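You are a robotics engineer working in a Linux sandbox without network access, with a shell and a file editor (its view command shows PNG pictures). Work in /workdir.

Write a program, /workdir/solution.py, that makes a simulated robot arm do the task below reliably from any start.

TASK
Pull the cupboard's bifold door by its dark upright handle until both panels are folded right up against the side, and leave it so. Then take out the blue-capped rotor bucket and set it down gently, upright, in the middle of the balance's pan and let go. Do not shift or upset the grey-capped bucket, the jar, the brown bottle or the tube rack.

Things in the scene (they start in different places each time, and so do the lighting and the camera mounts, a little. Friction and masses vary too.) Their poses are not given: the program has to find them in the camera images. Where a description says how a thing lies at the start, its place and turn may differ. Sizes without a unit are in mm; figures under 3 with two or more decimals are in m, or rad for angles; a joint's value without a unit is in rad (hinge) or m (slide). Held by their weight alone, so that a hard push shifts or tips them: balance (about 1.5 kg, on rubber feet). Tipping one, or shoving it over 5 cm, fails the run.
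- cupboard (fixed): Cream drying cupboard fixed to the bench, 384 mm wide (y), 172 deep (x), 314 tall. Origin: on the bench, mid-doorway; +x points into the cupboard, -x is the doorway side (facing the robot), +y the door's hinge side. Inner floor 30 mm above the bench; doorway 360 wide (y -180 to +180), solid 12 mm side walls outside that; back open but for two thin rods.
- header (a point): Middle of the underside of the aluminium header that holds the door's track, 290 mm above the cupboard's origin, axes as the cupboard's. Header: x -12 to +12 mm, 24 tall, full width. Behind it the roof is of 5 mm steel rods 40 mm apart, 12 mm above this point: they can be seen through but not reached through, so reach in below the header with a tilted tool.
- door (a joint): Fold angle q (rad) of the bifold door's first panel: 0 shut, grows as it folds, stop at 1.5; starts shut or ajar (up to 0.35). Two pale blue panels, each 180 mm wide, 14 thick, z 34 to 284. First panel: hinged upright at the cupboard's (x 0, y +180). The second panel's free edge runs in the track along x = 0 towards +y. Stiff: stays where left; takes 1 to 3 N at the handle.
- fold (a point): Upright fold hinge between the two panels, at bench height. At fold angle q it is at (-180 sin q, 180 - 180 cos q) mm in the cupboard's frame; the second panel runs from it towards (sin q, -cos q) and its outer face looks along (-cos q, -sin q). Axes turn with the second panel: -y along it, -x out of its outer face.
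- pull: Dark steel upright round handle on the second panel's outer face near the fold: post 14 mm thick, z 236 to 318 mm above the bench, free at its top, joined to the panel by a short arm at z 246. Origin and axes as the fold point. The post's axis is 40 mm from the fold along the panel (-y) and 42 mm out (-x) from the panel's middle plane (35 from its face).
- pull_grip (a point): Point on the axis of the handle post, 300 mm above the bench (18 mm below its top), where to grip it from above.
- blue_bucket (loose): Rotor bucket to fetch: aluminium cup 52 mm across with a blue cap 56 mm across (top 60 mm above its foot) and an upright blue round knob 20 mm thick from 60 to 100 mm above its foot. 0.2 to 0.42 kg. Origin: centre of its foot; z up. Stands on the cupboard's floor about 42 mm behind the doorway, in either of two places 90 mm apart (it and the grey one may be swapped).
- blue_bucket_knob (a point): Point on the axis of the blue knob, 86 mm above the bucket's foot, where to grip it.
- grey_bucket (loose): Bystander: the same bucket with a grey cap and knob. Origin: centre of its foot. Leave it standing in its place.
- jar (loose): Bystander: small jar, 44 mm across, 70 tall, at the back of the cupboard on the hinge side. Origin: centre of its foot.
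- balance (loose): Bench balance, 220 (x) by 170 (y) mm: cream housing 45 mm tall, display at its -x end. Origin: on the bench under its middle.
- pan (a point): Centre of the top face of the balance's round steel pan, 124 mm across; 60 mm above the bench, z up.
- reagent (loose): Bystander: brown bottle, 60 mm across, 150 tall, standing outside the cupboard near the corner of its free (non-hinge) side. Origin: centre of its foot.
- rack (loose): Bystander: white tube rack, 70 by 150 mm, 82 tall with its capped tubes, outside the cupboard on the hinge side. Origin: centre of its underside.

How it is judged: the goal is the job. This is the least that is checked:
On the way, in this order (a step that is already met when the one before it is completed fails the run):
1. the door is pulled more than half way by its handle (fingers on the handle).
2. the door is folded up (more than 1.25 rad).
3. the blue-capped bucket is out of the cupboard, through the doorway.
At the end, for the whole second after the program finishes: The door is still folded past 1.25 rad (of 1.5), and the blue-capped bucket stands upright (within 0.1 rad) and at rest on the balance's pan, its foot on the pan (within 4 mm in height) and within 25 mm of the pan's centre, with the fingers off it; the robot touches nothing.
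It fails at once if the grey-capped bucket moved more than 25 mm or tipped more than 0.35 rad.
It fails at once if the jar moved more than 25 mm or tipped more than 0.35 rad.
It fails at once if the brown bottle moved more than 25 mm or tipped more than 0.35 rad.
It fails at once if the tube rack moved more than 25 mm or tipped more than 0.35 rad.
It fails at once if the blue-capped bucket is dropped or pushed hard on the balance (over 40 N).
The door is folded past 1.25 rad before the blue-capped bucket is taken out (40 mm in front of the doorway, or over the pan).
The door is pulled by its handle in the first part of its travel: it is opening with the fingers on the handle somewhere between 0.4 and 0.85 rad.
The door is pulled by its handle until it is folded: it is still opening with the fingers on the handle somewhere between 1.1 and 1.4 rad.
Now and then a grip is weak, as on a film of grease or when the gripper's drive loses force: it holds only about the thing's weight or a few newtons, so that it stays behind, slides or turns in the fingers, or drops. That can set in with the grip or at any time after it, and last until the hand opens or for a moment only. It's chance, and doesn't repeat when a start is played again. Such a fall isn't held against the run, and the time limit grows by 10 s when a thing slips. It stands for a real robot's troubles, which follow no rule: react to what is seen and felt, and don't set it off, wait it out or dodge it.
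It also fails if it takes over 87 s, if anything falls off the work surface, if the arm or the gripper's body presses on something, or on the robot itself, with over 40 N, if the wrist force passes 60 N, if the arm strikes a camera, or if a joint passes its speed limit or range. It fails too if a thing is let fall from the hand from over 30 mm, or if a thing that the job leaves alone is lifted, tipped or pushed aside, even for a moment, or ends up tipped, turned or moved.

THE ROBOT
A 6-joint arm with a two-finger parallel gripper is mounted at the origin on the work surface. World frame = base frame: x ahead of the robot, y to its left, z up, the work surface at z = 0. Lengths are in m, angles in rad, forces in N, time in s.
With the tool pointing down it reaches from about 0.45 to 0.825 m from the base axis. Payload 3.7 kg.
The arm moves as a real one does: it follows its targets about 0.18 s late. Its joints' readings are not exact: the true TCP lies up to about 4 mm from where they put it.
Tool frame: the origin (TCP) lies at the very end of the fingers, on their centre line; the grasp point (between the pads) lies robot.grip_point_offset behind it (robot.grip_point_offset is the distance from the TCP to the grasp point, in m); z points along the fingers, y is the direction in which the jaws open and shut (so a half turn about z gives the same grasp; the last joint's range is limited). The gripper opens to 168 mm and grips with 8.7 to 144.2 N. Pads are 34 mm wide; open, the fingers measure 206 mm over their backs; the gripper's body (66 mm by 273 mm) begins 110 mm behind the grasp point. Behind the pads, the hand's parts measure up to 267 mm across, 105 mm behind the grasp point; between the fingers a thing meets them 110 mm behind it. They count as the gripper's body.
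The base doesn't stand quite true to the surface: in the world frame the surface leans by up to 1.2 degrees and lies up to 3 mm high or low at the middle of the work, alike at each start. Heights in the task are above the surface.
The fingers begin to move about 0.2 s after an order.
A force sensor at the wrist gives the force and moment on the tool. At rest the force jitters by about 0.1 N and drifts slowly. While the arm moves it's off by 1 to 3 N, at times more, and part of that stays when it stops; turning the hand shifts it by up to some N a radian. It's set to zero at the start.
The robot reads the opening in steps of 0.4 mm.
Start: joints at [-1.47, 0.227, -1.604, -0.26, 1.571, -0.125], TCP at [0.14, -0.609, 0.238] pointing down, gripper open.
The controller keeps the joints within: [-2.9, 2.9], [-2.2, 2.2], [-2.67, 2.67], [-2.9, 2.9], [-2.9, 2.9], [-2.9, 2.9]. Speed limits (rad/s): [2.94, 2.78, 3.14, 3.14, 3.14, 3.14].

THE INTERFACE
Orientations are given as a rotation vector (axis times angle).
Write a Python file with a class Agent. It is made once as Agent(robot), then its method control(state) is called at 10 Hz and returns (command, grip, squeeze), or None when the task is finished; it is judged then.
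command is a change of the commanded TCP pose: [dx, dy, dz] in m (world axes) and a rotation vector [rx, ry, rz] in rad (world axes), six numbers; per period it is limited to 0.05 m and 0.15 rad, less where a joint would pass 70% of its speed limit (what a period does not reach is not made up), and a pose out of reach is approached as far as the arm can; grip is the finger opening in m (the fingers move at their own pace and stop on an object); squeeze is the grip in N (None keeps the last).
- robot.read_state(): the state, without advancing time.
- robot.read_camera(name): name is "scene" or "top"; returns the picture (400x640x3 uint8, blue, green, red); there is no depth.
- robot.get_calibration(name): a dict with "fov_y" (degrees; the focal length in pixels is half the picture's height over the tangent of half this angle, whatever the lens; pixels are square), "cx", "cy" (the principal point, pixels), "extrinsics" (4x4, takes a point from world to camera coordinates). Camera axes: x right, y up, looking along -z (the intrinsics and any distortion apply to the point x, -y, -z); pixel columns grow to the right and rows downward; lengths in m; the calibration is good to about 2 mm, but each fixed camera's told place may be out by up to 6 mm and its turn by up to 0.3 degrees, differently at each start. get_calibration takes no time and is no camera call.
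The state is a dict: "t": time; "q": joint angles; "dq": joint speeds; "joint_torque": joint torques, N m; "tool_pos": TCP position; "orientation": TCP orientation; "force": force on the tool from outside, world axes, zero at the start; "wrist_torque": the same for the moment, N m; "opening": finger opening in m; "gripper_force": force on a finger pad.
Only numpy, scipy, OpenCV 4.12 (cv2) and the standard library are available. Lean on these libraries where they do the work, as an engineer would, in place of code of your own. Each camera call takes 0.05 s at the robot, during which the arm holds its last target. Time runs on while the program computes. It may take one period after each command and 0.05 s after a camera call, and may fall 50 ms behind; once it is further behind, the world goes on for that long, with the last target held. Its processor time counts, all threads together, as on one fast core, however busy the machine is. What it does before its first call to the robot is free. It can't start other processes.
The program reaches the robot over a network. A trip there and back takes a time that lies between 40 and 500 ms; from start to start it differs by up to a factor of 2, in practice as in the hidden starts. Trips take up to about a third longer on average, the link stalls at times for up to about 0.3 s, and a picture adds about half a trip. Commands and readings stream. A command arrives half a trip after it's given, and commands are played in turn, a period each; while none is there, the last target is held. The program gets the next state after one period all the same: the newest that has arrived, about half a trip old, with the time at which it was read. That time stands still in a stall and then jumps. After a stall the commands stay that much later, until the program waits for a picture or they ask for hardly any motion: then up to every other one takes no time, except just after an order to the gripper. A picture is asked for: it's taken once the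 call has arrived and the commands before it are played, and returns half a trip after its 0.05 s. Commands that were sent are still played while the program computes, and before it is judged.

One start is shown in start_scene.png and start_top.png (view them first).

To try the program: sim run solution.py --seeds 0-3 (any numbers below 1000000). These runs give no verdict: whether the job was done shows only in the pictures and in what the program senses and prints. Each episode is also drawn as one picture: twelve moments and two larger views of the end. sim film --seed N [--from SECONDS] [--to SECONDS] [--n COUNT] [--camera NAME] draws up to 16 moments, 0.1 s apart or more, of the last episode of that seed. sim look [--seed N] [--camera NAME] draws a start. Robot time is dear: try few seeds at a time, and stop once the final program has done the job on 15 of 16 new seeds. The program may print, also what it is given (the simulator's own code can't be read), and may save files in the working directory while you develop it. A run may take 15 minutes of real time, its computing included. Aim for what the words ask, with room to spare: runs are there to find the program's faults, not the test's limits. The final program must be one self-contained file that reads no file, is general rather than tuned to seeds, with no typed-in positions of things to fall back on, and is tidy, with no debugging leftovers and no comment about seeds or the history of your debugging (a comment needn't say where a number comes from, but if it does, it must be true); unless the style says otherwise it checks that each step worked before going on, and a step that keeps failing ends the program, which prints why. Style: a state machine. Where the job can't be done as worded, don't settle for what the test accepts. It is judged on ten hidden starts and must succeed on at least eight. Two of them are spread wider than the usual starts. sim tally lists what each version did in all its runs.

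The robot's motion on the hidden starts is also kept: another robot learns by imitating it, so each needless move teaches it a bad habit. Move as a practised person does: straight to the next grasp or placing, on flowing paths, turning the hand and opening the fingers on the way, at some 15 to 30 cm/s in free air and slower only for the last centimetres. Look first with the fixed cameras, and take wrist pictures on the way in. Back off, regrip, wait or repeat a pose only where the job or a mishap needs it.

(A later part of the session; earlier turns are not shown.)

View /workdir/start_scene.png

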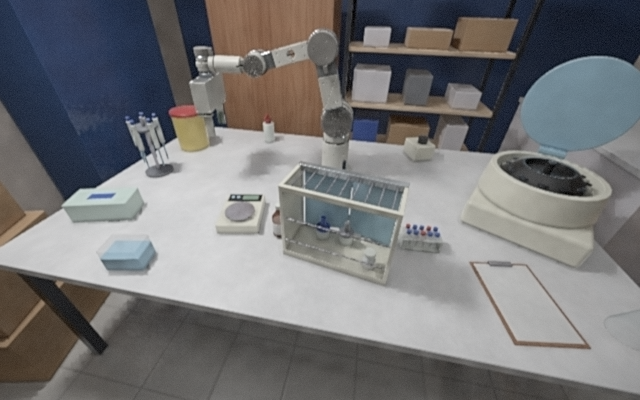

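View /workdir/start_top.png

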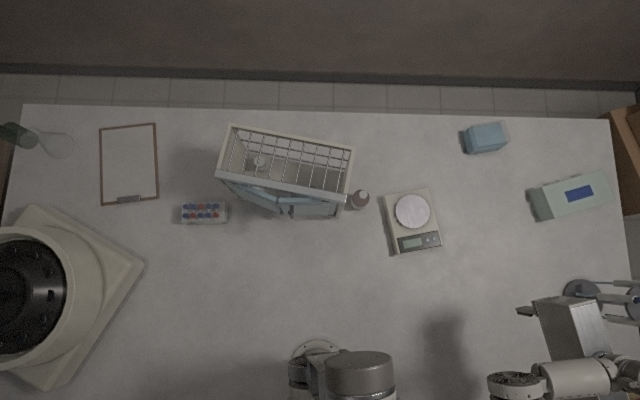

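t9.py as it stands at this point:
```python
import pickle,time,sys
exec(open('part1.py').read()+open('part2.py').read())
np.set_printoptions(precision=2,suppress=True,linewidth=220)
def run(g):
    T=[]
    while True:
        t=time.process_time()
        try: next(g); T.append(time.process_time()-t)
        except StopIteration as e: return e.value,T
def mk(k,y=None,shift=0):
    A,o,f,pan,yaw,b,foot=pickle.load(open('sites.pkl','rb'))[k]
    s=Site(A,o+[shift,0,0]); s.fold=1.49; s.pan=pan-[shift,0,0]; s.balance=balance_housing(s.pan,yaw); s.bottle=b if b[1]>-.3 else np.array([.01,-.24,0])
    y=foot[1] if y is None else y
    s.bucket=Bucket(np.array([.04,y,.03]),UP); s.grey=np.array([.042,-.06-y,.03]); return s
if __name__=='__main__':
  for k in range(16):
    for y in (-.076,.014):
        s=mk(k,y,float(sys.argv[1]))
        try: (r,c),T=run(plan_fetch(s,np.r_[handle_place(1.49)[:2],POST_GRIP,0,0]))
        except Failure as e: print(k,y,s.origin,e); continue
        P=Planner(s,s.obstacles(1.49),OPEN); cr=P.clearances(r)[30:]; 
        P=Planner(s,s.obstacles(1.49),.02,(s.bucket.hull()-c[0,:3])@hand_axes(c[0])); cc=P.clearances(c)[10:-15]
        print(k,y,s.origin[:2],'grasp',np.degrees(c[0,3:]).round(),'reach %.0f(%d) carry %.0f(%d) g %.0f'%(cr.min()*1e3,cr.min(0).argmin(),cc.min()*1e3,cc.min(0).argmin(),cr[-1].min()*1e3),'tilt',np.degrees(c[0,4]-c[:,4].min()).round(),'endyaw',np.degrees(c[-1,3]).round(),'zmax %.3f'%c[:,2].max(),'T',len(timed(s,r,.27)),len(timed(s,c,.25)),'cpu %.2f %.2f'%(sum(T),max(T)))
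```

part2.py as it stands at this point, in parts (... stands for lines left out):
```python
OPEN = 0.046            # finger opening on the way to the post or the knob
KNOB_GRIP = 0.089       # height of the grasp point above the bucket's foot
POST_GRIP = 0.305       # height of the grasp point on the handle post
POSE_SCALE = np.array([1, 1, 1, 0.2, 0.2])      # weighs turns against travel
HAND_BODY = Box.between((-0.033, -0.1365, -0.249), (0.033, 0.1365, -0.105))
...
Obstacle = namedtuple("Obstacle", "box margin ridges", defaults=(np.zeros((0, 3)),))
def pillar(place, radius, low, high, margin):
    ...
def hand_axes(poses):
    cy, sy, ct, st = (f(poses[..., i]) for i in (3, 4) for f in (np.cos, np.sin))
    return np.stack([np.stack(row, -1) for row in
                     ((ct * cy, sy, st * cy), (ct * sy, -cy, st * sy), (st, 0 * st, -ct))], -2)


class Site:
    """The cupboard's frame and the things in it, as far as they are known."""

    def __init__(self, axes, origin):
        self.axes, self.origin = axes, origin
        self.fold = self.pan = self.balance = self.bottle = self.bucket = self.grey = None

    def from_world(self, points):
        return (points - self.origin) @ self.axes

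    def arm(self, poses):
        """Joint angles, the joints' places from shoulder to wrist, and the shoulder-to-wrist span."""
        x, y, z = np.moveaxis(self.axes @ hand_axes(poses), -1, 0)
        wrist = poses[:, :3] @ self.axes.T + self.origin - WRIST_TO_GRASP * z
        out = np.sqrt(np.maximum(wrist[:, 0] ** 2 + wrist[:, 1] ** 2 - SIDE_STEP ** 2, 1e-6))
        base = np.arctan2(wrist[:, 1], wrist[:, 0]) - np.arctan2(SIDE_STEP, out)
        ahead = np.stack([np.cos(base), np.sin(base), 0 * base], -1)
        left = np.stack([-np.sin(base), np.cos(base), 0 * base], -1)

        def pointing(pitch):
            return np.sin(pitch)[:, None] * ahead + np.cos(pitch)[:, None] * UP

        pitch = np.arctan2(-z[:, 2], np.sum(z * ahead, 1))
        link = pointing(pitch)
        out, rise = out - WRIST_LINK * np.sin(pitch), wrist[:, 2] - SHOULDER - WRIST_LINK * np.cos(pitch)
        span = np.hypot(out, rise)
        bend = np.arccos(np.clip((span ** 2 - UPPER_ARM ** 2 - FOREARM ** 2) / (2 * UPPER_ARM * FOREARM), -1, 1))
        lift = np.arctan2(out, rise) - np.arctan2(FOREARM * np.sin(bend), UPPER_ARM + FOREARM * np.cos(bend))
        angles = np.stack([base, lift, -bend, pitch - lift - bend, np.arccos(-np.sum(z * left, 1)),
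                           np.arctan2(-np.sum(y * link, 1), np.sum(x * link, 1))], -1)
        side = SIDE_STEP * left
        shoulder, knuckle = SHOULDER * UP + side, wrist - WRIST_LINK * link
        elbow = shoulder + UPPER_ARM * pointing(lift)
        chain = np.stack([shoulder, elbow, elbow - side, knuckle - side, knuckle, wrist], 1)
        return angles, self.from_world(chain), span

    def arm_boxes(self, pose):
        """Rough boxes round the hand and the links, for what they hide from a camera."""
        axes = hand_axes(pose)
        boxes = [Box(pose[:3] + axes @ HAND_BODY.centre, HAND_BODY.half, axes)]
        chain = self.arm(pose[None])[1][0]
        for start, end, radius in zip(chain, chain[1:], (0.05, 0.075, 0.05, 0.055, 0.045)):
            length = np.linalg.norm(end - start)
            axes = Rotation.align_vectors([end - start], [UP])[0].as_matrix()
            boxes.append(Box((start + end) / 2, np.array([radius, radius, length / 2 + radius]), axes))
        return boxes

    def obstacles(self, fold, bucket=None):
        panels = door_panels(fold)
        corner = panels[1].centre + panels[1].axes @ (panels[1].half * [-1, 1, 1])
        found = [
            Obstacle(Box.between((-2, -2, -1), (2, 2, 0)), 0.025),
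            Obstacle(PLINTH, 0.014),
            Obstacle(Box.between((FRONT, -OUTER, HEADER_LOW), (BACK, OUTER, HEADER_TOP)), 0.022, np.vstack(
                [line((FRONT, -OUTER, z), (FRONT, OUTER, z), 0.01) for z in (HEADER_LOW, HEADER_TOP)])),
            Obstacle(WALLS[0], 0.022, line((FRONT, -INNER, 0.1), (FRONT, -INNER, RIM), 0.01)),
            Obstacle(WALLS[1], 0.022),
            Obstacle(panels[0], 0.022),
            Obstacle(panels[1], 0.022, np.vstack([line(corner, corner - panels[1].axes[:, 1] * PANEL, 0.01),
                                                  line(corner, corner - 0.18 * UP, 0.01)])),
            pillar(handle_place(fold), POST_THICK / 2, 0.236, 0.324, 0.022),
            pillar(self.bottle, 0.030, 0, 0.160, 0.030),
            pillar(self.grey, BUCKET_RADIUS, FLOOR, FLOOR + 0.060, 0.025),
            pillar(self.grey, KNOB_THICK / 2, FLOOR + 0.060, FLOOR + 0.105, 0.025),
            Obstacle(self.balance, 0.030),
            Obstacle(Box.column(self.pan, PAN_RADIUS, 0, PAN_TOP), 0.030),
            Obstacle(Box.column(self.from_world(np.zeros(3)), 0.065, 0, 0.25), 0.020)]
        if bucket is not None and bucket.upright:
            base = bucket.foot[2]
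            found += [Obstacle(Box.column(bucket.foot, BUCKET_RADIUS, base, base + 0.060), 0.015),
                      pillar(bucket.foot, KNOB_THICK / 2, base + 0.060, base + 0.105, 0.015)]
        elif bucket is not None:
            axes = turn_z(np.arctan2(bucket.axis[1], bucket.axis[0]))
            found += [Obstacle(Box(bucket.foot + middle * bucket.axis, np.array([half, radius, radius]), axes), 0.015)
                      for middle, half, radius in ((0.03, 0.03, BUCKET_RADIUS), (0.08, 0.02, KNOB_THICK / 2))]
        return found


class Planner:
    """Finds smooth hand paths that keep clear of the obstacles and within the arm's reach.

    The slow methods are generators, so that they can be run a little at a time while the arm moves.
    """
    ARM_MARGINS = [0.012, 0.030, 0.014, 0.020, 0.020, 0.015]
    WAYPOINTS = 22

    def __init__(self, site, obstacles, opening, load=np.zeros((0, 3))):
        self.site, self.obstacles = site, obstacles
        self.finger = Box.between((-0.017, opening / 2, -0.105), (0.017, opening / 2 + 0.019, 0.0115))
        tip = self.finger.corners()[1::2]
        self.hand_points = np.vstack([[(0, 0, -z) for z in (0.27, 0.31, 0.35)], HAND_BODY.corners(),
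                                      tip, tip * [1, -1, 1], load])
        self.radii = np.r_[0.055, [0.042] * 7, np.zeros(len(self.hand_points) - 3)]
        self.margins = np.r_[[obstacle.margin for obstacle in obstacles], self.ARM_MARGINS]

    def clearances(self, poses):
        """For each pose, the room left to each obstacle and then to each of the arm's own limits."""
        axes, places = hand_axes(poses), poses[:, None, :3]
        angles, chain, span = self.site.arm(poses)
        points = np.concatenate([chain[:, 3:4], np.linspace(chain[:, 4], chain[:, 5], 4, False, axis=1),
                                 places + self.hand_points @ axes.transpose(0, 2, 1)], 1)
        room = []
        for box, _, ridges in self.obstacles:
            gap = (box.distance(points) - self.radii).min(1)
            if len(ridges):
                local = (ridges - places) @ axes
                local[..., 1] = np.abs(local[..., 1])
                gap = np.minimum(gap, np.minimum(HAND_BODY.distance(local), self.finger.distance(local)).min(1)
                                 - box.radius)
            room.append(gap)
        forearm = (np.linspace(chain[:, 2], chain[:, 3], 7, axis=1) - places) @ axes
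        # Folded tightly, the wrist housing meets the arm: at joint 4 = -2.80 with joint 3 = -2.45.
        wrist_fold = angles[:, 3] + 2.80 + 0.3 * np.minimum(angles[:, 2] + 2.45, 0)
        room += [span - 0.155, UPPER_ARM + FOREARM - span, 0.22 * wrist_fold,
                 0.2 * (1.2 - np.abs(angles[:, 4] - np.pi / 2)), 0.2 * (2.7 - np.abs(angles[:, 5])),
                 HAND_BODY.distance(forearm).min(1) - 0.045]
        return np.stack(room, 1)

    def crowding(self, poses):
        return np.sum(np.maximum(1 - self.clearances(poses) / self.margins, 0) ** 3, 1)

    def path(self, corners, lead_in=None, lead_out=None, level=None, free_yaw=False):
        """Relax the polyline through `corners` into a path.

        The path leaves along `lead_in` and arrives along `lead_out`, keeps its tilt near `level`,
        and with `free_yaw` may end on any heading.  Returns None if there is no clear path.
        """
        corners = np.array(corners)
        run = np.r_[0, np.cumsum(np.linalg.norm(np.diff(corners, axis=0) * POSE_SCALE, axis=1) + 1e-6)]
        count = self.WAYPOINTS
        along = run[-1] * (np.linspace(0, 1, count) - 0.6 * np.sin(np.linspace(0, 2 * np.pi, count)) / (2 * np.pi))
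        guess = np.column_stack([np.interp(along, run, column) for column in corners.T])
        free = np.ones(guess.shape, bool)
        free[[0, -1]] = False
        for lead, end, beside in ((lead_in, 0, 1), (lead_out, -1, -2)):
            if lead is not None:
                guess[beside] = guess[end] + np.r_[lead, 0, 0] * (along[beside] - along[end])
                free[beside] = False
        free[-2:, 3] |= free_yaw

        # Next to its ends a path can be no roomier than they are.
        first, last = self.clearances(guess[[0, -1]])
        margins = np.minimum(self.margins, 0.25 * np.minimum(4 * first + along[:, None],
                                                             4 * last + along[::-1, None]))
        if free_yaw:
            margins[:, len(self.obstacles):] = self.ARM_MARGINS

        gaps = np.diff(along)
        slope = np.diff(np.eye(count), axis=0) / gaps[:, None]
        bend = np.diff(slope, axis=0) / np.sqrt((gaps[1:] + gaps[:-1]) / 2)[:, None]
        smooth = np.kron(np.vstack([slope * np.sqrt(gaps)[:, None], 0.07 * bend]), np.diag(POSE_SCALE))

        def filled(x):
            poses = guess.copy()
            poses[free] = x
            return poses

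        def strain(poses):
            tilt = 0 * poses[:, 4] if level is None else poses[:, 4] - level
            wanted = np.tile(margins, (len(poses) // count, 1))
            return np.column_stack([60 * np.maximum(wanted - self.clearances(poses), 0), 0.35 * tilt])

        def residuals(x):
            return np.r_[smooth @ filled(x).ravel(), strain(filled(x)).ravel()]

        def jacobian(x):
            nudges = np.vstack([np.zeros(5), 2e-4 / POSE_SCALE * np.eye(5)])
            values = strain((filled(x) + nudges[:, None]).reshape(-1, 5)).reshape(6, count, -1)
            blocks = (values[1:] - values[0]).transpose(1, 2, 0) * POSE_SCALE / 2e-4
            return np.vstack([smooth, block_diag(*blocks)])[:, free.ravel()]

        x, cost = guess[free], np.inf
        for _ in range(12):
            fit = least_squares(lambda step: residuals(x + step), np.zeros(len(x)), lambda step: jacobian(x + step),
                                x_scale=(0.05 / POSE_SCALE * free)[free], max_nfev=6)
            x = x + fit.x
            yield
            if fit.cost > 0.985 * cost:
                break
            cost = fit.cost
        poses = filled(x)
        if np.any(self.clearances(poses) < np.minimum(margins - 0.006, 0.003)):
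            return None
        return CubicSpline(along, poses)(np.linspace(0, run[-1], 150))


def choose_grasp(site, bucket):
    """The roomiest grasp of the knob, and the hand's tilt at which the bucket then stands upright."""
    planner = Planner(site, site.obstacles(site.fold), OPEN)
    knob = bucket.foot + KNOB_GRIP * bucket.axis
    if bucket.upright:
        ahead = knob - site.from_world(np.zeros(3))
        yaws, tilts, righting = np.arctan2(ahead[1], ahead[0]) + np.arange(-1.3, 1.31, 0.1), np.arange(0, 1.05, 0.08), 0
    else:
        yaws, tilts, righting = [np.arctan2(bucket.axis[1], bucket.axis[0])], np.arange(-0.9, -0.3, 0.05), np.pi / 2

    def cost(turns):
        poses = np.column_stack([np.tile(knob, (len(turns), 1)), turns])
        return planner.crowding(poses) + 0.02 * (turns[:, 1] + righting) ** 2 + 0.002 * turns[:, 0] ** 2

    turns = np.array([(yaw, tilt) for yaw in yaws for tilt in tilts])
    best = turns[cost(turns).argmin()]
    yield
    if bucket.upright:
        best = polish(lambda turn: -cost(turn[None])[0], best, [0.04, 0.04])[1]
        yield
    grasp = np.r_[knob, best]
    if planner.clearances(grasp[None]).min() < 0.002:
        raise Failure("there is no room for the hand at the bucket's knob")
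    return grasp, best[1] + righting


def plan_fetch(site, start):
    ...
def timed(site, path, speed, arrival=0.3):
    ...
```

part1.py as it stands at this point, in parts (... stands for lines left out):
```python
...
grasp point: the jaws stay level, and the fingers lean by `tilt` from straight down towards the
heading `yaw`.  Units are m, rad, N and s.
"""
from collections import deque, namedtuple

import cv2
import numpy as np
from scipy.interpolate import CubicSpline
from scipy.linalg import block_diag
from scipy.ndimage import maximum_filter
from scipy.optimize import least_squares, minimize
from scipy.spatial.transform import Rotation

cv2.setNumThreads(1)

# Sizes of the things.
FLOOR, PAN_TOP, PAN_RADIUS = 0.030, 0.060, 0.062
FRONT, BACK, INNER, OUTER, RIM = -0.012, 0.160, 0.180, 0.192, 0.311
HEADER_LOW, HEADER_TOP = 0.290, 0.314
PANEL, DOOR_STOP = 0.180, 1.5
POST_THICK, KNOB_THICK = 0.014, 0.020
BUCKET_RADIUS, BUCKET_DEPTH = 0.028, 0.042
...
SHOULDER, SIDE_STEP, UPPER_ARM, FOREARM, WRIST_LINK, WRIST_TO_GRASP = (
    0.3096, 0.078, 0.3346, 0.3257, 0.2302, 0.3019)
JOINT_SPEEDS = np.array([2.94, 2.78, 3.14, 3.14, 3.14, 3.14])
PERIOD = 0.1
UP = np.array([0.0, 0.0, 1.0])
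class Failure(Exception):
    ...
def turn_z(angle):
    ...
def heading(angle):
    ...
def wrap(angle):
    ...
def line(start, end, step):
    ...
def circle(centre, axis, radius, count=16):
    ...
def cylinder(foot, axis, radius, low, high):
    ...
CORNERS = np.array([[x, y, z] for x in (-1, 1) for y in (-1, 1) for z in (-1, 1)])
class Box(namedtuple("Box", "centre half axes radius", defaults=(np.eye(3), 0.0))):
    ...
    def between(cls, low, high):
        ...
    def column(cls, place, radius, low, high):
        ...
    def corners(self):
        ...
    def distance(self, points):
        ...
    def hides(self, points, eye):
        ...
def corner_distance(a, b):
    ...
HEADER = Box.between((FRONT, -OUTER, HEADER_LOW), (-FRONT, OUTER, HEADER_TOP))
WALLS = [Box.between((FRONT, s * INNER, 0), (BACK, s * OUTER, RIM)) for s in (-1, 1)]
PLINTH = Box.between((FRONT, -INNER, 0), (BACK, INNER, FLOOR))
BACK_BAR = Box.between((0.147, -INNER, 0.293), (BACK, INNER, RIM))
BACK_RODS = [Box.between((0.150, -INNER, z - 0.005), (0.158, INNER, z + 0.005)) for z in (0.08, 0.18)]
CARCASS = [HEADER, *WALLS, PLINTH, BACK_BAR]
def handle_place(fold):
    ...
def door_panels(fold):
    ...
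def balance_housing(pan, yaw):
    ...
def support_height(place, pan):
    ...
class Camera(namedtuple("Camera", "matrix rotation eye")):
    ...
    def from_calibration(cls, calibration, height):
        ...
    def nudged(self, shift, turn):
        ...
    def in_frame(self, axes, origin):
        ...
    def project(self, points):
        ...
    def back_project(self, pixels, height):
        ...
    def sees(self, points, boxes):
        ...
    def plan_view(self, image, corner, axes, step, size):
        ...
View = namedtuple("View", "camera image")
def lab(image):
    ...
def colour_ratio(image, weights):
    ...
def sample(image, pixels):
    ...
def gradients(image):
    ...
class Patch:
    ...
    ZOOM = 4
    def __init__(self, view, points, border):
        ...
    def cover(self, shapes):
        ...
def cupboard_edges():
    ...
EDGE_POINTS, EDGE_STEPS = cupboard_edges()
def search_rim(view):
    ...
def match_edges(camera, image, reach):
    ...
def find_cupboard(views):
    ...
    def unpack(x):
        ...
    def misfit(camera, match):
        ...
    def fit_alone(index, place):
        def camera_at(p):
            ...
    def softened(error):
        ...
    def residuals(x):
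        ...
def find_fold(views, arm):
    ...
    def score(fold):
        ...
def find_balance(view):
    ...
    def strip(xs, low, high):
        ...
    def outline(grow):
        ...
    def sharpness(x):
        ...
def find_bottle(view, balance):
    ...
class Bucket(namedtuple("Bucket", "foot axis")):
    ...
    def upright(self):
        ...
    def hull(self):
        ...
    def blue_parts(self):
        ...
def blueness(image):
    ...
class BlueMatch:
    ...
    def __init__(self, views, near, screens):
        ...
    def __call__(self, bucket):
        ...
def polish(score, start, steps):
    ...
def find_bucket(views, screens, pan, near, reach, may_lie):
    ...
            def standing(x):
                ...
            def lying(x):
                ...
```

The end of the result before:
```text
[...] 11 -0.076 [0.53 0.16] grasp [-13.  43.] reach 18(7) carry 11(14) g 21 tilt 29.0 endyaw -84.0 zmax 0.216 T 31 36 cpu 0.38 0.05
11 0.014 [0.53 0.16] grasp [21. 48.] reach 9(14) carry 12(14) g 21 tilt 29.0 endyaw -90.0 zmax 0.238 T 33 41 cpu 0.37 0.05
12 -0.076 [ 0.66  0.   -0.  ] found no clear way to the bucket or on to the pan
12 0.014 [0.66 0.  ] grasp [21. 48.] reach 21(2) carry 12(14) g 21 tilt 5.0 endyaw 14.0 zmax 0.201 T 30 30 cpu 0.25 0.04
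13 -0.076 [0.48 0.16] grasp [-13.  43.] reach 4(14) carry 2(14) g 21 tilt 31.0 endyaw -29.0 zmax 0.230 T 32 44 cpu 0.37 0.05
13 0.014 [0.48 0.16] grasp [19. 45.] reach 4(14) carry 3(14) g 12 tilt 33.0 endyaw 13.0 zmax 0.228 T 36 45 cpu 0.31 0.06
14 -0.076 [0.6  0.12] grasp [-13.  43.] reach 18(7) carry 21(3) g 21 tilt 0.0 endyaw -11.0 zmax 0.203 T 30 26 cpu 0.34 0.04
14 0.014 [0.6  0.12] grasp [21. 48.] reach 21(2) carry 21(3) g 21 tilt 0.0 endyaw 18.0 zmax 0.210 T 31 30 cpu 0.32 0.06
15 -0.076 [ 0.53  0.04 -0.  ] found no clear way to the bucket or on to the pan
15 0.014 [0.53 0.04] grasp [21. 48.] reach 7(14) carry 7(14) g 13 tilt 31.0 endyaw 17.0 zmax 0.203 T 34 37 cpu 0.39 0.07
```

```bash
cd /workdir; cat > t10.py <<'EOF'
import pickle,time,sys
src=open('t9.py').read().split("if __name__")[0].replace("open('part2.py').read()","""open('part2.py').read().replace("            x = x + fit.x","            x = x + fit.x; print('%.3f/%d'%(fit.cost,fit.njev),end=' ')").replace("        poses = filled(x)\\n        if","        poses = filled(x); cl=self.clearances(poses); print(); print(np.c_[poses*[1000,1000,1000,57.3,57.3],cl.min(1)*1000,cl.argmin(1),(cl-margins).min(1)*1000,(cl-margins).argmin(1)].round().astype(int).T)\\n        if")""")
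exec(src)
for k,y in ((5,-.076),(8,-.076),(13,.014)):
    s=mk(k,y)
    try: run(plan_fetch(s,np.r_[handle_place(1.49)[:2],POST_GRIP,0,0]))
    except Failure as e: print(e)
EOF
OMP_NUM_THREADS=1 python3 t10.py
```

```text
4.717/4 4.529/3 4.495/3 
[[-143 -143 -143 -143 -142 -141 -140 -137 -133 -127 -117 -103  -87  -72  -62  -58  -49    4   22   30   35   40]
 [ 120  120  120  120  115  101   77   48   17  -10  -30  -41  -46  -46  -39  -30  -25  -38  -70  -77  -77  -76]
 [ 305  315  326  339  351  357  357  345  327  305  280  253  226  205  191  183  172  159  146  136  127  119]
 [   0    0    0    0    0    0    0    0    0    0    0    0    0    0    0    1    0    0    1    1    1    0]
 [   0    0    0    0    0    0    0    0    0    2    5    9   13   15   12    8    2   -8   -9   -6   -4   -2]
 [   9   16   16   18   21   22   22   27   54   82   60   33   23   23   23   26    7    2    7   12   12   13]
 [   6    7    7    7    7    7    7    7    7    7    7    7    7    7    7    2    2    2   15   15   15   15]
 [   0   -2   -5   -4   -1    0    0    5   32   60   38   11    1    1    1    4  -15  -20   -9   -3   -3    0]
 [   5    7    7    7    7    7    7    7    7    7    7    7    7    7    7    2    2    2    3   15   15    3]]
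2.352/4 2.290/3 2.284/3 
[[  40   40   43   46   33  -33  -59  -64  -70  -84  -98  -91  -90  -98 -111 -123 -133 -141 -145 -148 -149 -149]
 [ -76  -76  -77  -77  -76  -74  -75  -82 -101 -136 -181 -226 -267 -303 -336 -365 -390 -408 -419 -426 -429 -429]
 [ 119  131  139  144  143  139  141  144  148  153  160  166  171  175  180  184  188  187  183  175  166  154]
 [   0    0    0    0    0   -1   -1   -1    0    0   -1   -1   -1   -1   -2   -2   -2   -2   -2   -2   -2   -2]
 [  -2   -2   -3   -4   -1   13   21   25   27   27   26   27   25   20   14    9    5    2    0   -1   -2   -2]
 [   0   12   20   21   15   15   31   36   42   28   21   27   49   50   38   32   36   37   33   26   17    5]
 [   1    1    1    3    3    3    1    1    1    3    3    3    8   11   12   12   12   12   12   12   12   12]
 [   0   -2   -1   -1   -7   -7   17   22   28    6   -1    5   19   20    8    2   10   16   18   15    9    0]
 [   1    3    3    3    3    3    1    1    1    3    3    3    8   11   12   12   12   12   12   12   11   11]]
found no clear way to the bucket or on to the pan
6.415/4 5.794/3 5.698/4 5.655/2 
[[-143 -143 -143 -143 -142 -141 -139 -137 -134 -130 -119 -104  -88  -69  -52  -44  -39  -18   30   42   42   40]
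 [ 120  120  120  120  114   98   74   45   14  -16  -34  -41  -46  -52  -57  -55  -42  -39  -66  -76  -77  -76]
 [ 305  315  327  340  352  357  355  337  321  306  284  255  225  200  182  170  157  142  135  129  124  119]
 [   0    0    0    0    0    0    0    0    0    0    0    0    0    0    0   -1   -1    0    0    0    0    0]
 [   0    0    0    0    0    0    0    0    0    1    4    9   14   16   16   15   14   10    0   -2   -2   -1]
 [   9   16   16   18   21   22   20   27   57   87   65   35   23   12   12   17   22   -2    3   13   12   13]
 [   6    7    7    7    7    7    7    7    7    7    7    7    7   16   16   16   16    2   15   15   15   15]
 [   0   -2   -5   -4   -1    0   -2    5   35   65   43   13    1    0    0    5    1  -24  -13   -2   -3    0]
 [   5    7    7    7    7    7    7    7    7    7    7    7    7   16   16    2    3    2    2   15   15    3]]
3.317/4 2.607/3 2.586/3 
[[  40   40   43   45   31  -39  -58  -51  -47  -51  -70  -78  -76  -70  -63  -56  -51  -47  -44  -43  -42  -42]
 [ -76  -76  -77  -77  -76  -75  -77  -83  -97 -120 -155 -209 -258 -299 -333 -361 -384 -400 -410 -416 -418 -418]
 [ 119  130  137  137  133  130  137  145  153  161  167  172  176  180  184  188  190  188  183  175  165  154]
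 [   0    0    0    0    0   -1    0    2    3    4    3    2    1    0   -1   -1   -1   -1   -1   -1   -1   -1]
 [  -1   -1   -2   -3   -2    9   12   13   13   12   11   13   15   15   12    9    5    2    0   -1   -1   -1]
 [   0   11   17   18   14   13   11   12   19   24   21   22   32   35   34   36   38   37   33   26   16    5]
 [   1    1    1    1    3    3   14   14   14    3    3    3    8    8   12   12   12   12   12   12   12   12]
 [   0   -2   -1    0   -8   -9   -1    0    0    2   -1    0    2    5    4    6   12   18   18   15    9    0]
 [   1    3    3    3    3    3   14   14    3    3    3    3    8    8   12   12   12   12   12   11   12   11]]
found no clear way to the bucket or on to the pan
1.965/5 1.507/4 1.485/2 
[[-143 -143 -142 -141 -139 -136 -130 -121 -109  -98  -84  -68  -52  -35  -15   -3    3    5    9   18   29   40]
 [ 120  120  120  121  120  114  101   82   59   40   19    0  -16  -25  -23  -14   -6   -4    0    6   10   14]
 [ 305  315  326  337  347  354  359  358  344  313  273  229  186  150  126  116  122  129  130  128  124  119]
 [   0    0    0    0    0    0   -1   -1   -2   -2   -3   -3   -2   -1    1   10   15   18   19   19   19   19]
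 [   0    0    0    0    0    0    0    1    2    3    5    7   11   14   19   28   35   39   41   42   44   45]
 [   9   16   16   17   22   22   23   22   21   41   54   30   22   21   19    4    7   11   13   12   13    9]
 [   6    7    7    7    7    7    7    7    7    7    2    7    2    2    7   16   16   16   18   18   18   14]
 [   0   -3   -5   -5    0    0    1    0   -1   19   32    8    0   -1   -3   -9   -5   -2   -3   -5   -4    0]
 [   5    7    7    7    7    7    7    7    7    7    2    7    2    2    7    7   16    7    7    7    9    2]]
5.233/5 1.862/4 1.840/4 
[[  40   40   32   21   11    8   10   -8  -35  -50  -53  -36  -15    0    9   14   18   21   23   24   24   24]
 [  14   14    7    0   -5   -8  -13  -26  -66 -124 -187 -243 -299 -352 -397 -434 -461 -480 -493 -499 -502 -502]
 [ 119  132  133  132  134  136  137  149  158  178  201  220  227  228  226  221  213  203  192  180  167  154]
 [  19   19   17   17   16   15   11    0   -2   -2   -3    0    5    9   12   13   13   13   13   13   13   13]
 [  45   45   44   43   41   40   37   23   16   12   13   15   20   25   30   35   39   42   44   45   45   45]
 [   0    7   11   12   14   12    8   12   12   12   12   18   14   12   12   12   13   15   17   19   18    5]
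 [   1    2   16   16    1   14   14   14   14   14   14   14   14   14   14   14   14   14   14   14   12   12]
 [  -2  -12   -9   -3   -2   -2   -6   -4   -1    0    0    0    2    0    0    0    1    3    5    7    7    0]
 [  16    2    2    2    9    9    7    7    2    2    3    8   14   14   14   14   14   14   14   14   14   11]]
```

```bash
cd /workdir; python3 - <<'EOF'
s=open('part2.py').read()
s=s.replace('''    def clearances(self, poses):
        """For each pose, the room left to each obstacle and then to each of the arm's own limits."""
''','''    def gaps(self, poses):
        """For each obstacle and then each of the arm's own limits, the distances that each pose leaves."""
''')
s=s.replace('''            gap = (box.distance(points) - self.radii).min(1)
            if len(ridges):
                local = (ridges - places) @ axes
                local[..., 1] = np.abs(local[..., 1])
                gap = np.minimum(gap, np.minimum(HAND_BODY.distance(local), self.finger.distance(local)).min(1)
                                 - box.radius)
            room.append(gap)
''','''            gap = box.distance(points) - self.radii
            if len(ridges):
                local = (ridges - places) @ axes
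                local[..., 1] = np.abs(local[..., 1])
                gap = np.hstack([gap, np.minimum(HAND_BODY.distance(local), self.finger.distance(local)) - box.radius])
            room.append(gap)
''')
s=s.replace('''        room += [span - 0.155, UPPER_ARM + FOREARM - span, 0.22 * wrist_fold,
                 0.2 * (1.2 - np.abs(angles[:, 4] - np.pi / 2)), 0.2 * (2.7 - np.abs(angles[:, 5])),
                 HAND_BODY.distance(forearm).min(1) - 0.045]
        return np.stack(room, 1)
''','''        limits = [span - 0.155, UPPER_ARM + FOREARM - span, 0.22 * wrist_fold,
                  0.2 * (1.2 - np.abs(angles[:, 4] - np.pi / 2)), 0.2 * (2.7 - np.abs(angles[:, 5]))]
        return room + [limit[:, None] for limit in limits] + [HAND_BODY.distance(forearm) - 0.045]

    def clearances(self, poses):
        return np.stack([gap.min(1) for gap in self.gaps(poses)], 1)
''')
s=s.replace('''            return np.column_stack([60 * np.maximum(wanted - self.clearances(poses), 0), 0.35 * tilt])
''','''            short = [np.linalg.norm(np.maximum(margin[:, None] - gap, 0), 4, axis=1)
                     for margin, gap in zip(wanted.T, self.gaps(poses))]
            short = np.transpose(short) * self.urgency
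            return np.column_stack([60 * short ** 2 / (short + 0.004), 0.3 * tilt, sag * poses[:, 2]])
''')
s=s.replace("sag * poses[:, 2]","(0 if level is None else 3) * np.maximum(poses[:, 2] - 0.15, 0)")
s=s.replace("[0.012, 0.030, 0.014, 0.020, 0.020, 0.015]","[0.008, 0.030, 0.012, 0.020, 0.020, 0.015]")
s=s.replace("self.ARM_MARGINS]\n\n","self.ARM_MARGINS]\n        self.urgency = 0.022 / np.minimum(self.margins, 0.022)\n\n")
s=s.replace('''[line((FRONT, -OUTER, z), (FRONT, OUTER, z), 0.01) for z in (HEADER_LOW, HEADER_TOP)])),''','''[line((x, -OUTER, z), (x, OUTER, z), step) for x, z, step in
                 ((FRONT, HEADER_LOW, 0.01), (FRONT, HEADER_TOP, 0.01), (0.05, HEADER_TOP, 0.04))])),''')
open('part2.py','w').write(s)
EOF
OMP_NUM_THREADS=1 python3 t10.py; OMP_NUM_THREADS=1 python3 t9.py 0
```

```text
0.340/6 0.335/2 
[[-143 -143 -143 -142 -141 -138 -134 -128 -120 -109  -96  -80  -64  -49  -34  -19   -5    7   18   27   34   40]
 [ 120  120  121  120  117  108   94   74   52   29    6  -14  -31  -44  -54  -61  -67  -70  -72  -74  -75  -76]
 [ 305  315  326  337  348  356  359  356  343  322  297  268  240  213  190  170  155  144  135  129  124  119]
 [   0    0    0    0    0    0    0   -1   -1   -2   -2   -3   -4   -4   -5   -6   -7   -8  -10  -11  -12  -13]
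 [   0    0    0    0    1    1    2    3    5    8   11   14   18   22   26   30   34   36   39   40   42   43]
 [   9   16   16   17   20   22   23   20   21   46   63   39   21   26   27   21   21   18   13   13   13    9]
 [   6    7    7    7    7    7    7    7    7    7    2    7    7    7    2    2    2   15   15   15   15   14]
 [   0   -3   -6   -5   -2    0    1   -2   -1   24   41   17   -1    4    5   -1   -1   -1   -2   -2   -2    0]
 [   5    7    7    7    7    7    7    7    7    7    2    7    7    7    2    2    2    2   15   15   15    2]]
0.511/5 0.510/4 
[[  40   40   36   29   20    7   -9  -28  -48  -66  -81  -95 -107 -118 -128 -135 -141 -145 -147 -148 -149 -149]
 [ -76  -76  -78  -81  -87  -95 -108 -125 -148 -178 -214 -252 -290 -325 -356 -382 -401 -414 -422 -427 -429 -429]
 [ 119  130  137  143  148  152  155  156  155  155  157  160  165  171  178  183  185  184  180  173  165  154]
 [ -13  -13  -13  -12  -11  -10  -10   -9   -9   -9   -9  -10  -10  -10  -10  -10  -10  -11  -11  -11  -11  -11]
 [  43   43   44   45   45   46   46   45   45   44   44   44   43   43   43   43   43   43   43   43   43   43]
 [   0   11   16   21   26   32   36   23   21   25   38   27   19   14   13   15   18   22   25   24   16    5]
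 [   1    1    2    2    2    1    1    3    3    3   14   14   14   14   14   14   14   14   14   12   12   12]
 [   0   -7   -6   -1    4   12   18    1   -1    3   22   17   11    1   -1    4   10   14   17   14    8    0]
 [   1    2    2    2    2    2    3    3    3    3    3   13   14   12   12   12   14   14   12   11   11   11]]
0.910/5 0.669/4 0.657/2 0.656/2 
[[-143 -143 -143 -143 -142 -142 -140 -138 -132 -124 -113  -98  -79  -57  -35  -14    5   13   20   27   34   40]
 [ 120  120  120  120  115  103   84   59   32    6  -17  -35  -45  -51  -56  -61  -66  -71  -72  -73  -75  -76]
 [ 305  315  326  338  349  356  357  349  332  307  276  240  197  155  122  105  106  114  120  122  121  119]
 [   0    0    0    0    0    0    0    0    0    0    0    0   -1   -2   -4   -6   -8  -10  -11  -12  -13  -13]
 [   0    0    0    0    0    0    0    1    2    3    5    7    9   11   14   19   27   32   36   39   41   43]
 [   9   16   16   17   20   21   21   21   39   65   54   20   25   25   12    6    6    9   13   12   11    9]
 [   6    7    7    7    7    7    7    7    7    7    7    7    7   16   16   16   16   16   15   14   14   14]
 [   0   -3   -5   -5   -2   -1   -1   -1   17   43   32   -2    3   10    0   -5   -4   -2   -2   -2   -2    0]
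 [   5    7    7    7    7    7    7    7    7    7    7    7    7    2    2    2    2    2   15   15   15    2]]
2.033/5 1.146/5 1.137/3 
[[  40   40   37   35   34   33   29   18  -21  -43  -53  -53  -50  -46  -45  -44  -43  -43  -42  -42  -42  -42]
 [ -76  -76  -76  -77  -76  -73  -69  -62  -68  -95 -137 -186 -237 -284 -325 -358 -383 -400 -410 -416 -418 -418]
 [ 119  129  135  138  139  139  137  134  134  138  144  152  161  170  177  182  184  184  179  173  164  154]
 [ -13  -13  -12  -11  -10   -9   -8   -7   -3   -1    0    0   -1   -2   -3   -4   -4   -5   -6   -6   -6   -6]
 [  43   43   44   44   44   44   42   35   18   13   14   16   20   25   30   35   38   41   42   43   43   43]
 [   0   10   15   12   11   12   17    6    6   16   10    8    7    7    9   13   19   25   29   24   15    5]
 [   1    1    1   16   16   16    1   14   14   14   14   14   14   14   14   14   14   14   14   12   12   12]
 [   0   -7   -5   -3   -2   -1   -2   -3   -5    2    2    0   -1   -1   -1    0    9   15   16   13    8    0]
 [   1    2    2    2    2    3    7    2    3    3   14    3   14   14   12   12   12   12   12   11   12   11]]
1.182/5 1.132/3 1.095/4 1.091/3 
[[-143 -143 -143 -141 -139 -136 -131 -124 -116 -105  -94  -81  -67  -51  -32  -13    1    3   10   19   30   40]
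 [ 120  120  120  120  115  105   89   68   46   24    5  -11  -21  -27  -27  -23   -9   -4    1    6   10   14]
 [ 305  315  326  339  350  358  361  355  337  307  270  229  190  155  130  115  113  122  126  125  123  119]
 [   0    0    0    0    0   -1   -1   -2   -3   -4   -5   -5   -5   -3    1    7   14   18   19   20   19   19]
 [   0    0    0    0    0    0    0   -1    0    0    1    3    6    9   15   22   32   37   40   42   44   45]
 [   9   16   16   18   21   23   25   20   27   51   54   31   21   21   20    6    6   10   13   10   11    9]
 [   6    7    7    7    7    7    7    7    7    7    7    7    2    2    3   16   16   16   18   18   18   14]
 [   0   -3   -5   -4   -1    1    3   -2    5   29   32    9   -1   -1   -2   -6   -8   -6   -4   -5   -4    0]
 [   5    7    7    7    7    7    7    7    7    7    7    7    2    2    3    7    9    9    9    2    9    2]]
19.135/5 1.683/4 1.649/3 1.630/3 
[[  40   40   33   23   14    9    9   -6  -32  -47  -51  -41  -21   -1   13   20   23   24   24   24   24   24]
 [  14   14    6    0   -4   -7  -13  -26  -60 -112 -176 -244 -307 -360 -403 -437 -463 -482 -493 -499 -502 -502]
 [ 119  133  133  133  134  135  137  149  156  167  179  190  193  186  183  183  185  186  184  177  168  154]
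 [  19   19   18   17   17   16   12    0   -3   -3   -1    3    6    9   11   12   12   12   11   11   11   11]
 [  45   45   45   43   42   40   37   25   17   13   11   13   17   21   27   33   38   41   43   45   45   45]
 [   0    8   10   11   11   14    7    9    8    8    8    8    8    8    8    8    9   12   13   14   15    5]
 [   1    2   16   16   16    1   14   14   14   14   14   14   14   14   14   14   14   14   14   14   14   12]
 [  -2  -12   -9   -4   -3   -2   -5   -6   -2   -1   -1   -2   -2    0    0    0    1    4    5    6    7    0]
 [  16    2    2    2    9    9    9    7    2    2    3    8    8   14   14   14   14   14   14   14   14   11]]
0 -0.076 [0.54 0.1 ] grasp [-13.  43.] reach 8(14) carry 6(14) g 21 tilt 27.0 endyaw -4.0 zmax 0.185 T 31 34 cpu 0.32 0.06
0 0.014 [0.54 0.1 ] grasp [21. 48.] reach 6(14) carry 7(14) g 21 tilt 31.0 endyaw 3.0 zmax 0.186 T 33 38 cpu 0.44 0.06
1 -0.076 [0.64 0.19] grasp [-13.  43.] reach 16(7) carry 17(3) g 21 tilt 0.0 endyaw -6.0 zmax 0.188 T 28 38 cpu 0.26 0.07
1 0.014 [0.64 0.19] grasp [23. 49.] reach 19(7) carry 20(3) g 21 tilt 0.0 endyaw 18.0 zmax 0.187 T 29 41 cpu 0.28 0.07
2 -0.076 [0.58 0.06] grasp [-13.  43.] reach 16(7) carry 7(14) g 21 tilt 17.0 endyaw -15.0 zmax 0.185 T 30 30 cpu 0.34 0.08
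2 0.014 [0.58 0.06] grasp [21. 48.] reach 12(14) carry 7(14) g 21 tilt 21.0 endyaw 19.0 zmax 0.186 T 32 34 cpu 0.34 0.07
3 -0.076 [0.63 0.14] grasp [-10.  47.] reach 17(7) carry 17(3) g 21 tilt 1.0 endyaw -10.0 zmax 0.186 T 29 33 cpu 0.26 0.07
3 0.014 [0.63 0.14] grasp [21. 48.] reach 19(7) carry 21(3) g 21 tilt 0.0 endyaw 17.0 zmax 0.187 T 30 36 cpu 0.32 0.08
4 -0.076 [0.64 0.  ] grasp [-10.  47.] reach 17(7) carry 18(3) g 21 tilt 1.0 endyaw -11.0 zmax 0.185 T 29 28 cpu 0.41 0.07
4 0.014 [0.64 0.  ] grasp [21. 48.] reach 19(7) carry 20(3) g 21 tilt 0.0 endyaw 17.0 zmax 0.185 T 30 31 cpu 0.31 0.06
5 -0.076 [0.64 0.08] grasp [-13.  43.] reach 16(7) carry 13(14) g 21 tilt 0.0 endyaw -11.0 zmax 0.185 T 28 27 cpu 0.28 0.07
5 0.014 [0.64 0.08] grasp [21. 48.] reach 19(7) carry 8(14) g 21 tilt 0.0 endyaw 19.0 zmax 0.185 T 30 30 cpu 0.30 0.08
6 -0.076 [0.6  0.15] grasp [-10.  47.] reach 17(7) carry 7(14) g 21 tilt 21.0 endyaw -6.0 zmax 0.185 T 30 28 cpu 0.33 0.08
6 0.014 [0.6  0.15] grasp [21. 48.] reach 19(7) carry 7(14) g 21 tilt 21.0 endyaw 17.0 zmax 0.185 T 31 32 cpu 0.24 0.05
7 -0.076 [0.57 0.11] grasp [-10.  47.] reach 17(7) carry 11(14) g 21 tilt 2.0 endyaw -10.0 zmax 0.186 T 31 29 cpu 0.39 0.06
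7 0.014 [0.57 0.11] grasp [21. 48.] reach 19(7) carry 7(14) g 21 tilt 11.0 endyaw 6.0 zmax 0.185 T 31 33 cpu 0.27 0.06
8 -0.076 [0.5  0.04] grasp [-13.  43.] reach 5(14) carry -5(14) g 20 tilt 30.0 endyaw -6.0 zmax 0.185 T 33 37 cpu 0.39 0.06
8 0.014 [0.5  0.04] grasp [19. 45.] reach 1(14) carry -1(14) g 10 tilt 31.0 endyaw 1.0 zmax 0.186 T 35 39 cpu 0.35 0.06
9 -0.076 [0.64 0.12] grasp [-13.  43.] reach 16(7) carry 7(14) g 21 tilt 2.0 endyaw -12.0 zmax 0.186 T 28 33 cpu 0.24 0.06
9 0.014 [0.64 0.12] grasp [21. 48.] reach 19(7) carry 7(14) g 21 tilt 5.0 endyaw -2.0 zmax 0.187 T 30 36 cpu 0.28 0.06
10 -0.076 [ 0.56 -0.04] grasp [-13.  43.] reach 16(7) carry 7(14) g 21 tilt 14.0 endyaw -12.0 zmax 0.184 T 30 25 cpu 0.31 0.07
10 0.014 [ 0.56 -0.04] grasp [21. 48.] reach 5(14) carry 8(14) g 21 tilt 21.0 endyaw 14.0 zmax 0.185 T 31 30 cpu 0.40 0.07
11 -0.076 [0.53 0.16] grasp [-13.  43.] reach 16(7) carry 7(14) g 21 tilt 34.0 endyaw -82.0 zmax 0.189 T 30 36 cpu 0.47 0.09
11 0.014 [0.53 0.16] grasp [21. 48.] reach 5(14) carry 6(14) g 21 tilt 37.0 endyaw -90.0 zmax 0.190 T 33 40 cpu 0.67 0.07
12 -0.076 [0.66 0.  ] grasp [-13.  43.] reach 16(7) carry 8(14) g 21 tilt 1.0 endyaw 7.0 zmax 0.185 T 28 28 cpu 0.35 0.09
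12 0.014 [0.66 0.  ] grasp [21. 48.] reach 19(7) carry 8(14) g 21 tilt 0.0 endyaw 18.0 zmax 0.185 T 30 30 cpu 0.40 0.09
13 -0.076 [0.48 0.16] grasp [-13.  43.] reach 6(14) carry 4(14) g 21 tilt 33.0 endyaw -19.0 zmax 0.184 T 31 42 cpu 0.56 0.09
13 0.014 [0.48 0.16] grasp [19. 45.] reach 3(14) carry 2(14) g 10 tilt 34.0 endyaw 11.0 zmax 0.193 T 36 44 cpu 0.47 0.07
14 -0.076 [0.6  0.12] grasp [-13.  43.] reach 16(7) carry 18(3) g 21 tilt 0.0 endyaw -10.0 zmax 0.185 T 29 26 cpu 0.28 0.06
14 0.014 [0.6  0.12] grasp [21. 48.] reach 19(7) carry 20(3) g 21 tilt 0.0 endyaw 17.0 zmax 0.185 T 30 30 cpu 0.34 0.06
15 -0.076 [0.53 0.04] grasp [-13.  43.] reach 7(14) carry 6(14) g 21 tilt 28.0 endyaw -10.0 zmax 0.185 T 31 33 cpu 0.48 0.06
15 0.014 [0.53 0.04] grasp [21. 48.] reach 6(14) carry 6(14) g 12 tilt 31.0 endyaw 3.0 zmax 0.185 T 33 37 cpu 0.43 0.07
```

```bash
cd /workdir; python3 - <<'EOF'
s=open('part2.py').read()
a=s.index("        corners = np.array(corners)"); b=s.index("def choose_grasp")
s=s[:a]+'''        corners = np.array(corners)
        run = np.r_[0, np.cumsum(np.linalg.norm(np.diff(corners, axis=0) * POSE_SCALE, axis=1) + 1e-6)]

        def distance_at(share):
            return run[-1] * (share - 0.09 * np.sin(2 * np.pi * share))

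        def basis(count):
            return BSpline.design_matrix(np.linspace(0, 1, count), self.KNOTS, 3).toarray()

        stations = distance_at(np.convolve(self.KNOTS[1:-1], np.ones(3) / 3, "valid"))
        guess = np.column_stack([np.interp(stations, run, column) for column in corners.T])
        free = np.ones(guess.shape, bool)
        free[[0, -1]] = False
        for lead, end, beside in ((lead_in, 0, [1]), (lead_out, -1, [-2, -3])):
            if lead is not None:
                guess[beside] = guess[end] + np.outer(stations[beside] - stations[end], np.r_[lead, 0, 0])
                free[beside] = False
        free[-3:, 3] |= free_yaw

        # Next to its ends a path can be no roomier than they are.
        along = distance_at(np.linspace(0, 1, self.SAMPLES))
        first, last = self.clearances(guess[[0, -1]])
        margins = np.minimum(self.margins, np.minimum(first + along[:, None] / 4, last + along[::-1, None] / 4))
        if free_yaw:
            margins[:, len(self.obstacles):] = self.ARM_MARGINS

        spline, steps = basis(self.SAMPLES), np.diff(along)[:, None]
        slope = np.diff(spline, axis=0) / steps
        bend = np.diff(slope, axis=0) / np.sqrt(steps[1:])
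        smooth = np.kron(np.linalg.qr(np.vstack([slope * np.sqrt(steps), 0.07 * bend]), "r"), np.diag(POSE_SCALE))

        def filled(x):
            points = guess.copy()
            points[free] = x
            return points

        def strain(poses):
            wanted = np.tile(margins, (len(poses) // self.SAMPLES, 1))
            short = self.urgency * np.transpose([np.linalg.norm(np.maximum(margin[:, None] - gap, 0), 4, axis=1)
                                                 for margin, gap in zip(wanted.T, self.gaps(poses))])
            terms = [45 * short ** 2 / (short + 0.004)]
            if level is not None:
                terms += [0.25 * (poses[:, 4] - level), 2 * np.maximum(poses[:, 2] - 0.15, 0)]
            return np.column_stack(terms)

        def residuals(x):
            return np.r_[smooth @ filled(x).ravel(), strain(spline @ filled(x)).ravel()]

        def jacobian(x):
            nudges = np.vstack([np.zeros(5), 2e-4 / POSE_SCALE * np.eye(5)])
            values = strain((spline @ filled(x) + nudges[:, None]).reshape(-1, 5)).reshape(6, self.SAMPLES, -1)
            rates = np.einsum("dsk,sc->skcd", values[1:] - values[0], spline) * POSE_SCALE / 2e-4
            return np.vstack([smooth, rates.reshape(-1, guess.size)])[:, free.ravel()]

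        x, costs = guess[free], [np.inf, np.inf]
        while len(costs) < 20 and not costs[-1] > 0.98 * costs[-2]:
            fit = least_squares(lambda step: residuals(x + step), np.zeros(len(x)), lambda step: jacobian(x + step),
                                x_scale=(0.04 / POSE_SCALE * free)[free], max_nfev=5)
            x = x + fit.x
            costs.append(fit.cost)
            yield
        if np.any(self.clearances(spline @ filled(x)) < np.minimum(margins - 0.008, 0.001)):
            return None
        return basis(150) @ filled(x)


'''+s[b:]
s=s.replace("    WAYPOINTS = 22\n","    KNOTS = np.r_[0, 0, 0, np.linspace(0, 1, 14), 1, 1, 1]\n    SAMPLES = 40\n")
s=s.replace("keeps its tilt near `level`,\n        and with","stays low with its tilt near\n        `level`, and with").replace("Obstacle(self.balance, 0.030)","Obstacle(self.balance, 0.028)").replace("0, PAN_TOP), 0.030)","0, PAN_TOP), 0.024)")
open('part2.py','w').write(s)
s=open('part1.py').read().replace("import CubicSpline","import BSpline").replace("from scipy.linalg import block_diag\n","")
open('part1.py','w').write(s)
EOF
OMP_NUM_THREADS=1 python3 t9.py 0
```

```text
0 -0.076 [0.54 0.1 ] grasp [-13.  43.] reach 7(14) carry 7(14) g 21 tilt 27.0 endyaw -5.0 zmax 0.186 T 31 33 cpu 0.35 0.08
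0 0.014 [0.54 0.1 ] grasp [21. 48.] reach 7(14) carry 7(14) g 21 tilt 31.0 endyaw 7.0 zmax 0.186 T 32 37 cpu 0.52 0.08
1 -0.076 [0.64 0.19] grasp [-13.  43.] reach 19(7) carry 15(1) g 21 tilt 0.0 endyaw -12.0 zmax 0.187 T 29 37 cpu 0.39 0.08
1 0.014 [0.64 0.19] grasp [23. 49.] reach 20(7) carry 15(1) g 21 tilt 0.0 endyaw 17.0 zmax 0.187 T 29 40 cpu 0.44 0.09
2 -0.076 [0.58 0.06] grasp [-13.  43.] reach 19(7) carry 7(14) g 21 tilt 17.0 endyaw -9.0 zmax 0.185 T 30 29 cpu 0.36 0.08
2 0.014 [0.58 0.06] grasp [21. 48.] reach 7(14) carry 7(14) g 21 tilt 23.0 endyaw 19.0 zmax 0.186 T 32 33 cpu 0.45 0.07
3 -0.076 [0.63 0.14] grasp [-10.  47.] reach 19(7) carry 15(1) g 21 tilt 0.0 endyaw -12.0 zmax 0.185 T 30 32 cpu 0.44 0.09
3 0.014 [0.63 0.14] grasp [21. 48.] reach 19(2) carry 14(1) g 21 tilt 0.0 endyaw 15.0 zmax 0.186 T 29 35 cpu 0.61 0.09
4 -0.076 [0.64 0.  ] grasp [-10.  47.] reach 19(7) carry 13(1) g 21 tilt 1.0 endyaw -11.0 zmax 0.184 T 30 27 cpu 0.42 0.09
4 0.014 [0.64 0.  ] grasp [21. 48.] reach 19(2) carry 12(1) g 21 tilt 0.0 endyaw 14.0 zmax 0.185 T 29 30 cpu 0.54 0.10
5 -0.076 [0.64 0.08] grasp [-13.  43.] reach 19(7) carry 11(1) g 21 tilt 0.0 endyaw -12.0 zmax 0.184 T 29 26 cpu 0.40 0.09
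5 0.014 [0.64 0.08] grasp [21. 48.] reach 19(2) carry 8(14) g 21 tilt 0.0 endyaw 16.0 zmax 0.185 T 29 30 cpu 0.59 0.09
6 -0.076 [0.6  0.15] grasp [-10.  47.] reach 19(7) carry 8(14) g 21 tilt 21.0 endyaw -6.0 zmax 0.187 T 30 28 cpu 0.28 0.07
6 0.014 [0.6  0.15] grasp [21. 48.] reach 19(2) carry 8(14) g 21 tilt 22.0 endyaw 13.0 zmax 0.186 T 30 30 cpu 0.43 0.06
7 -0.076 [0.57 0.11] grasp [-10.  47.] reach 19(7) carry 12(16) g 21 tilt 3.0 endyaw -14.0 zmax 0.184 T 31 28 cpu 0.37 0.08
7 0.014 [0.57 0.11] grasp [21. 48.] reach 8(14) carry 9(14) g 21 tilt 2.0 endyaw 10.0 zmax 0.185 T 31 31 cpu 0.53 0.07
8 -0.076 [0.5  0.04] grasp [-13.  43.] reach 5(14) carry 3(14) g 20 tilt 29.0 endyaw -4.0 zmax 0.185 T 33 37 cpu 0.66 0.08
8 0.014 [0.5  0.04] grasp [19. 45.] reach 3(14) carry 4(14) g 10 tilt 31.0 endyaw -0.0 zmax 0.186 T 34 38 cpu 0.43 0.09
9 -0.076 [0.64 0.12] grasp [-13.  43.] reach 19(7) carry 9(14) g 21 tilt 2.0 endyaw -13.0 zmax 0.186 T 29 32 cpu 0.25 0.07
9 0.014 [0.64 0.12] grasp [21. 48.] reach 19(2) carry 7(14) g 21 tilt 5.0 endyaw -2.0 zmax 0.186 T 29 36 cpu 0.47 0.07
10 -0.076 [ 0.56 -0.04] grasp [-13.  43.] reach 19(7) carry 7(14) g 21 tilt 14.0 endyaw -8.0 zmax 0.184 T 31 24 cpu 0.37 0.08
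10 0.014 [ 0.56 -0.04] grasp [21. 48.] reach 7(14) carry 8(14) g 21 tilt 19.0 endyaw 13.0 zmax 0.184 T 32 28 cpu 0.36 0.08
11 -0.076 [0.53 0.16] grasp [-13.  43.] reach 17(14) carry 7(14) g 21 tilt 29.0 endyaw -82.0 zmax 0.217 T 31 34 cpu 0.29 0.07
11 0.014 [0.53 0.16] grasp [21. 48.] reach 7(14) carry 7(14) g 21 tilt 34.0 endyaw -90.0 zmax 0.212 T 32 39 cpu 0.51 0.10
12 -0.076 [0.66 0.  ] grasp [-13.  43.] reach 19(7) carry 8(14) g 21 tilt 4.0 endyaw 9.0 zmax 0.184 T 29 27 cpu 0.28 0.07
12 0.014 [0.66 0.  ] grasp [21. 48.] reach 19(2) carry 7(14) g 21 tilt 1.0 endyaw 15.0 zmax 0.185 T 29 30 cpu 0.56 0.07
13 -0.076 [0.48 0.16] grasp [-13.  43.] reach 7(14) carry 5(14) g 21 tilt 33.0 endyaw -22.0 zmax 0.187 T 31 40 cpu 0.59 0.08
13 0.014 [0.48 0.16] grasp [19. 45.] reach 5(14) carry 5(14) g 10 tilt 34.0 endyaw 16.0 zmax 0.191 T 35 43 cpu 0.57 0.09
14 -0.076 [0.6  0.12] grasp [-13.  43.] reach 19(7) carry 11(1) g 21 tilt 0.0 endyaw -12.0 zmax 0.184 T 30 26 cpu 0.42 0.11
14 0.014 [0.6  0.12] grasp [21. 48.] reach 19(2) carry 12(1) g 21 tilt 0.0 endyaw 16.0 zmax 0.185 T 30 29 cpu 0.55 0.09
15 -0.076 [0.53 0.04] grasp [-13.  43.] reach 7(14) carry 7(14) g 21 tilt 28.0 endyaw -5.0 zmax 0.186 T 30 32 cpu 0.54 0.09
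15 0.014 [0.53 0.04] grasp [21. 48.] reach 6(14) carry 7(14) g 12 tilt 30.0 endyaw 13.0 zmax 0.189 T 33 36 cpu 0.53 0.07
```

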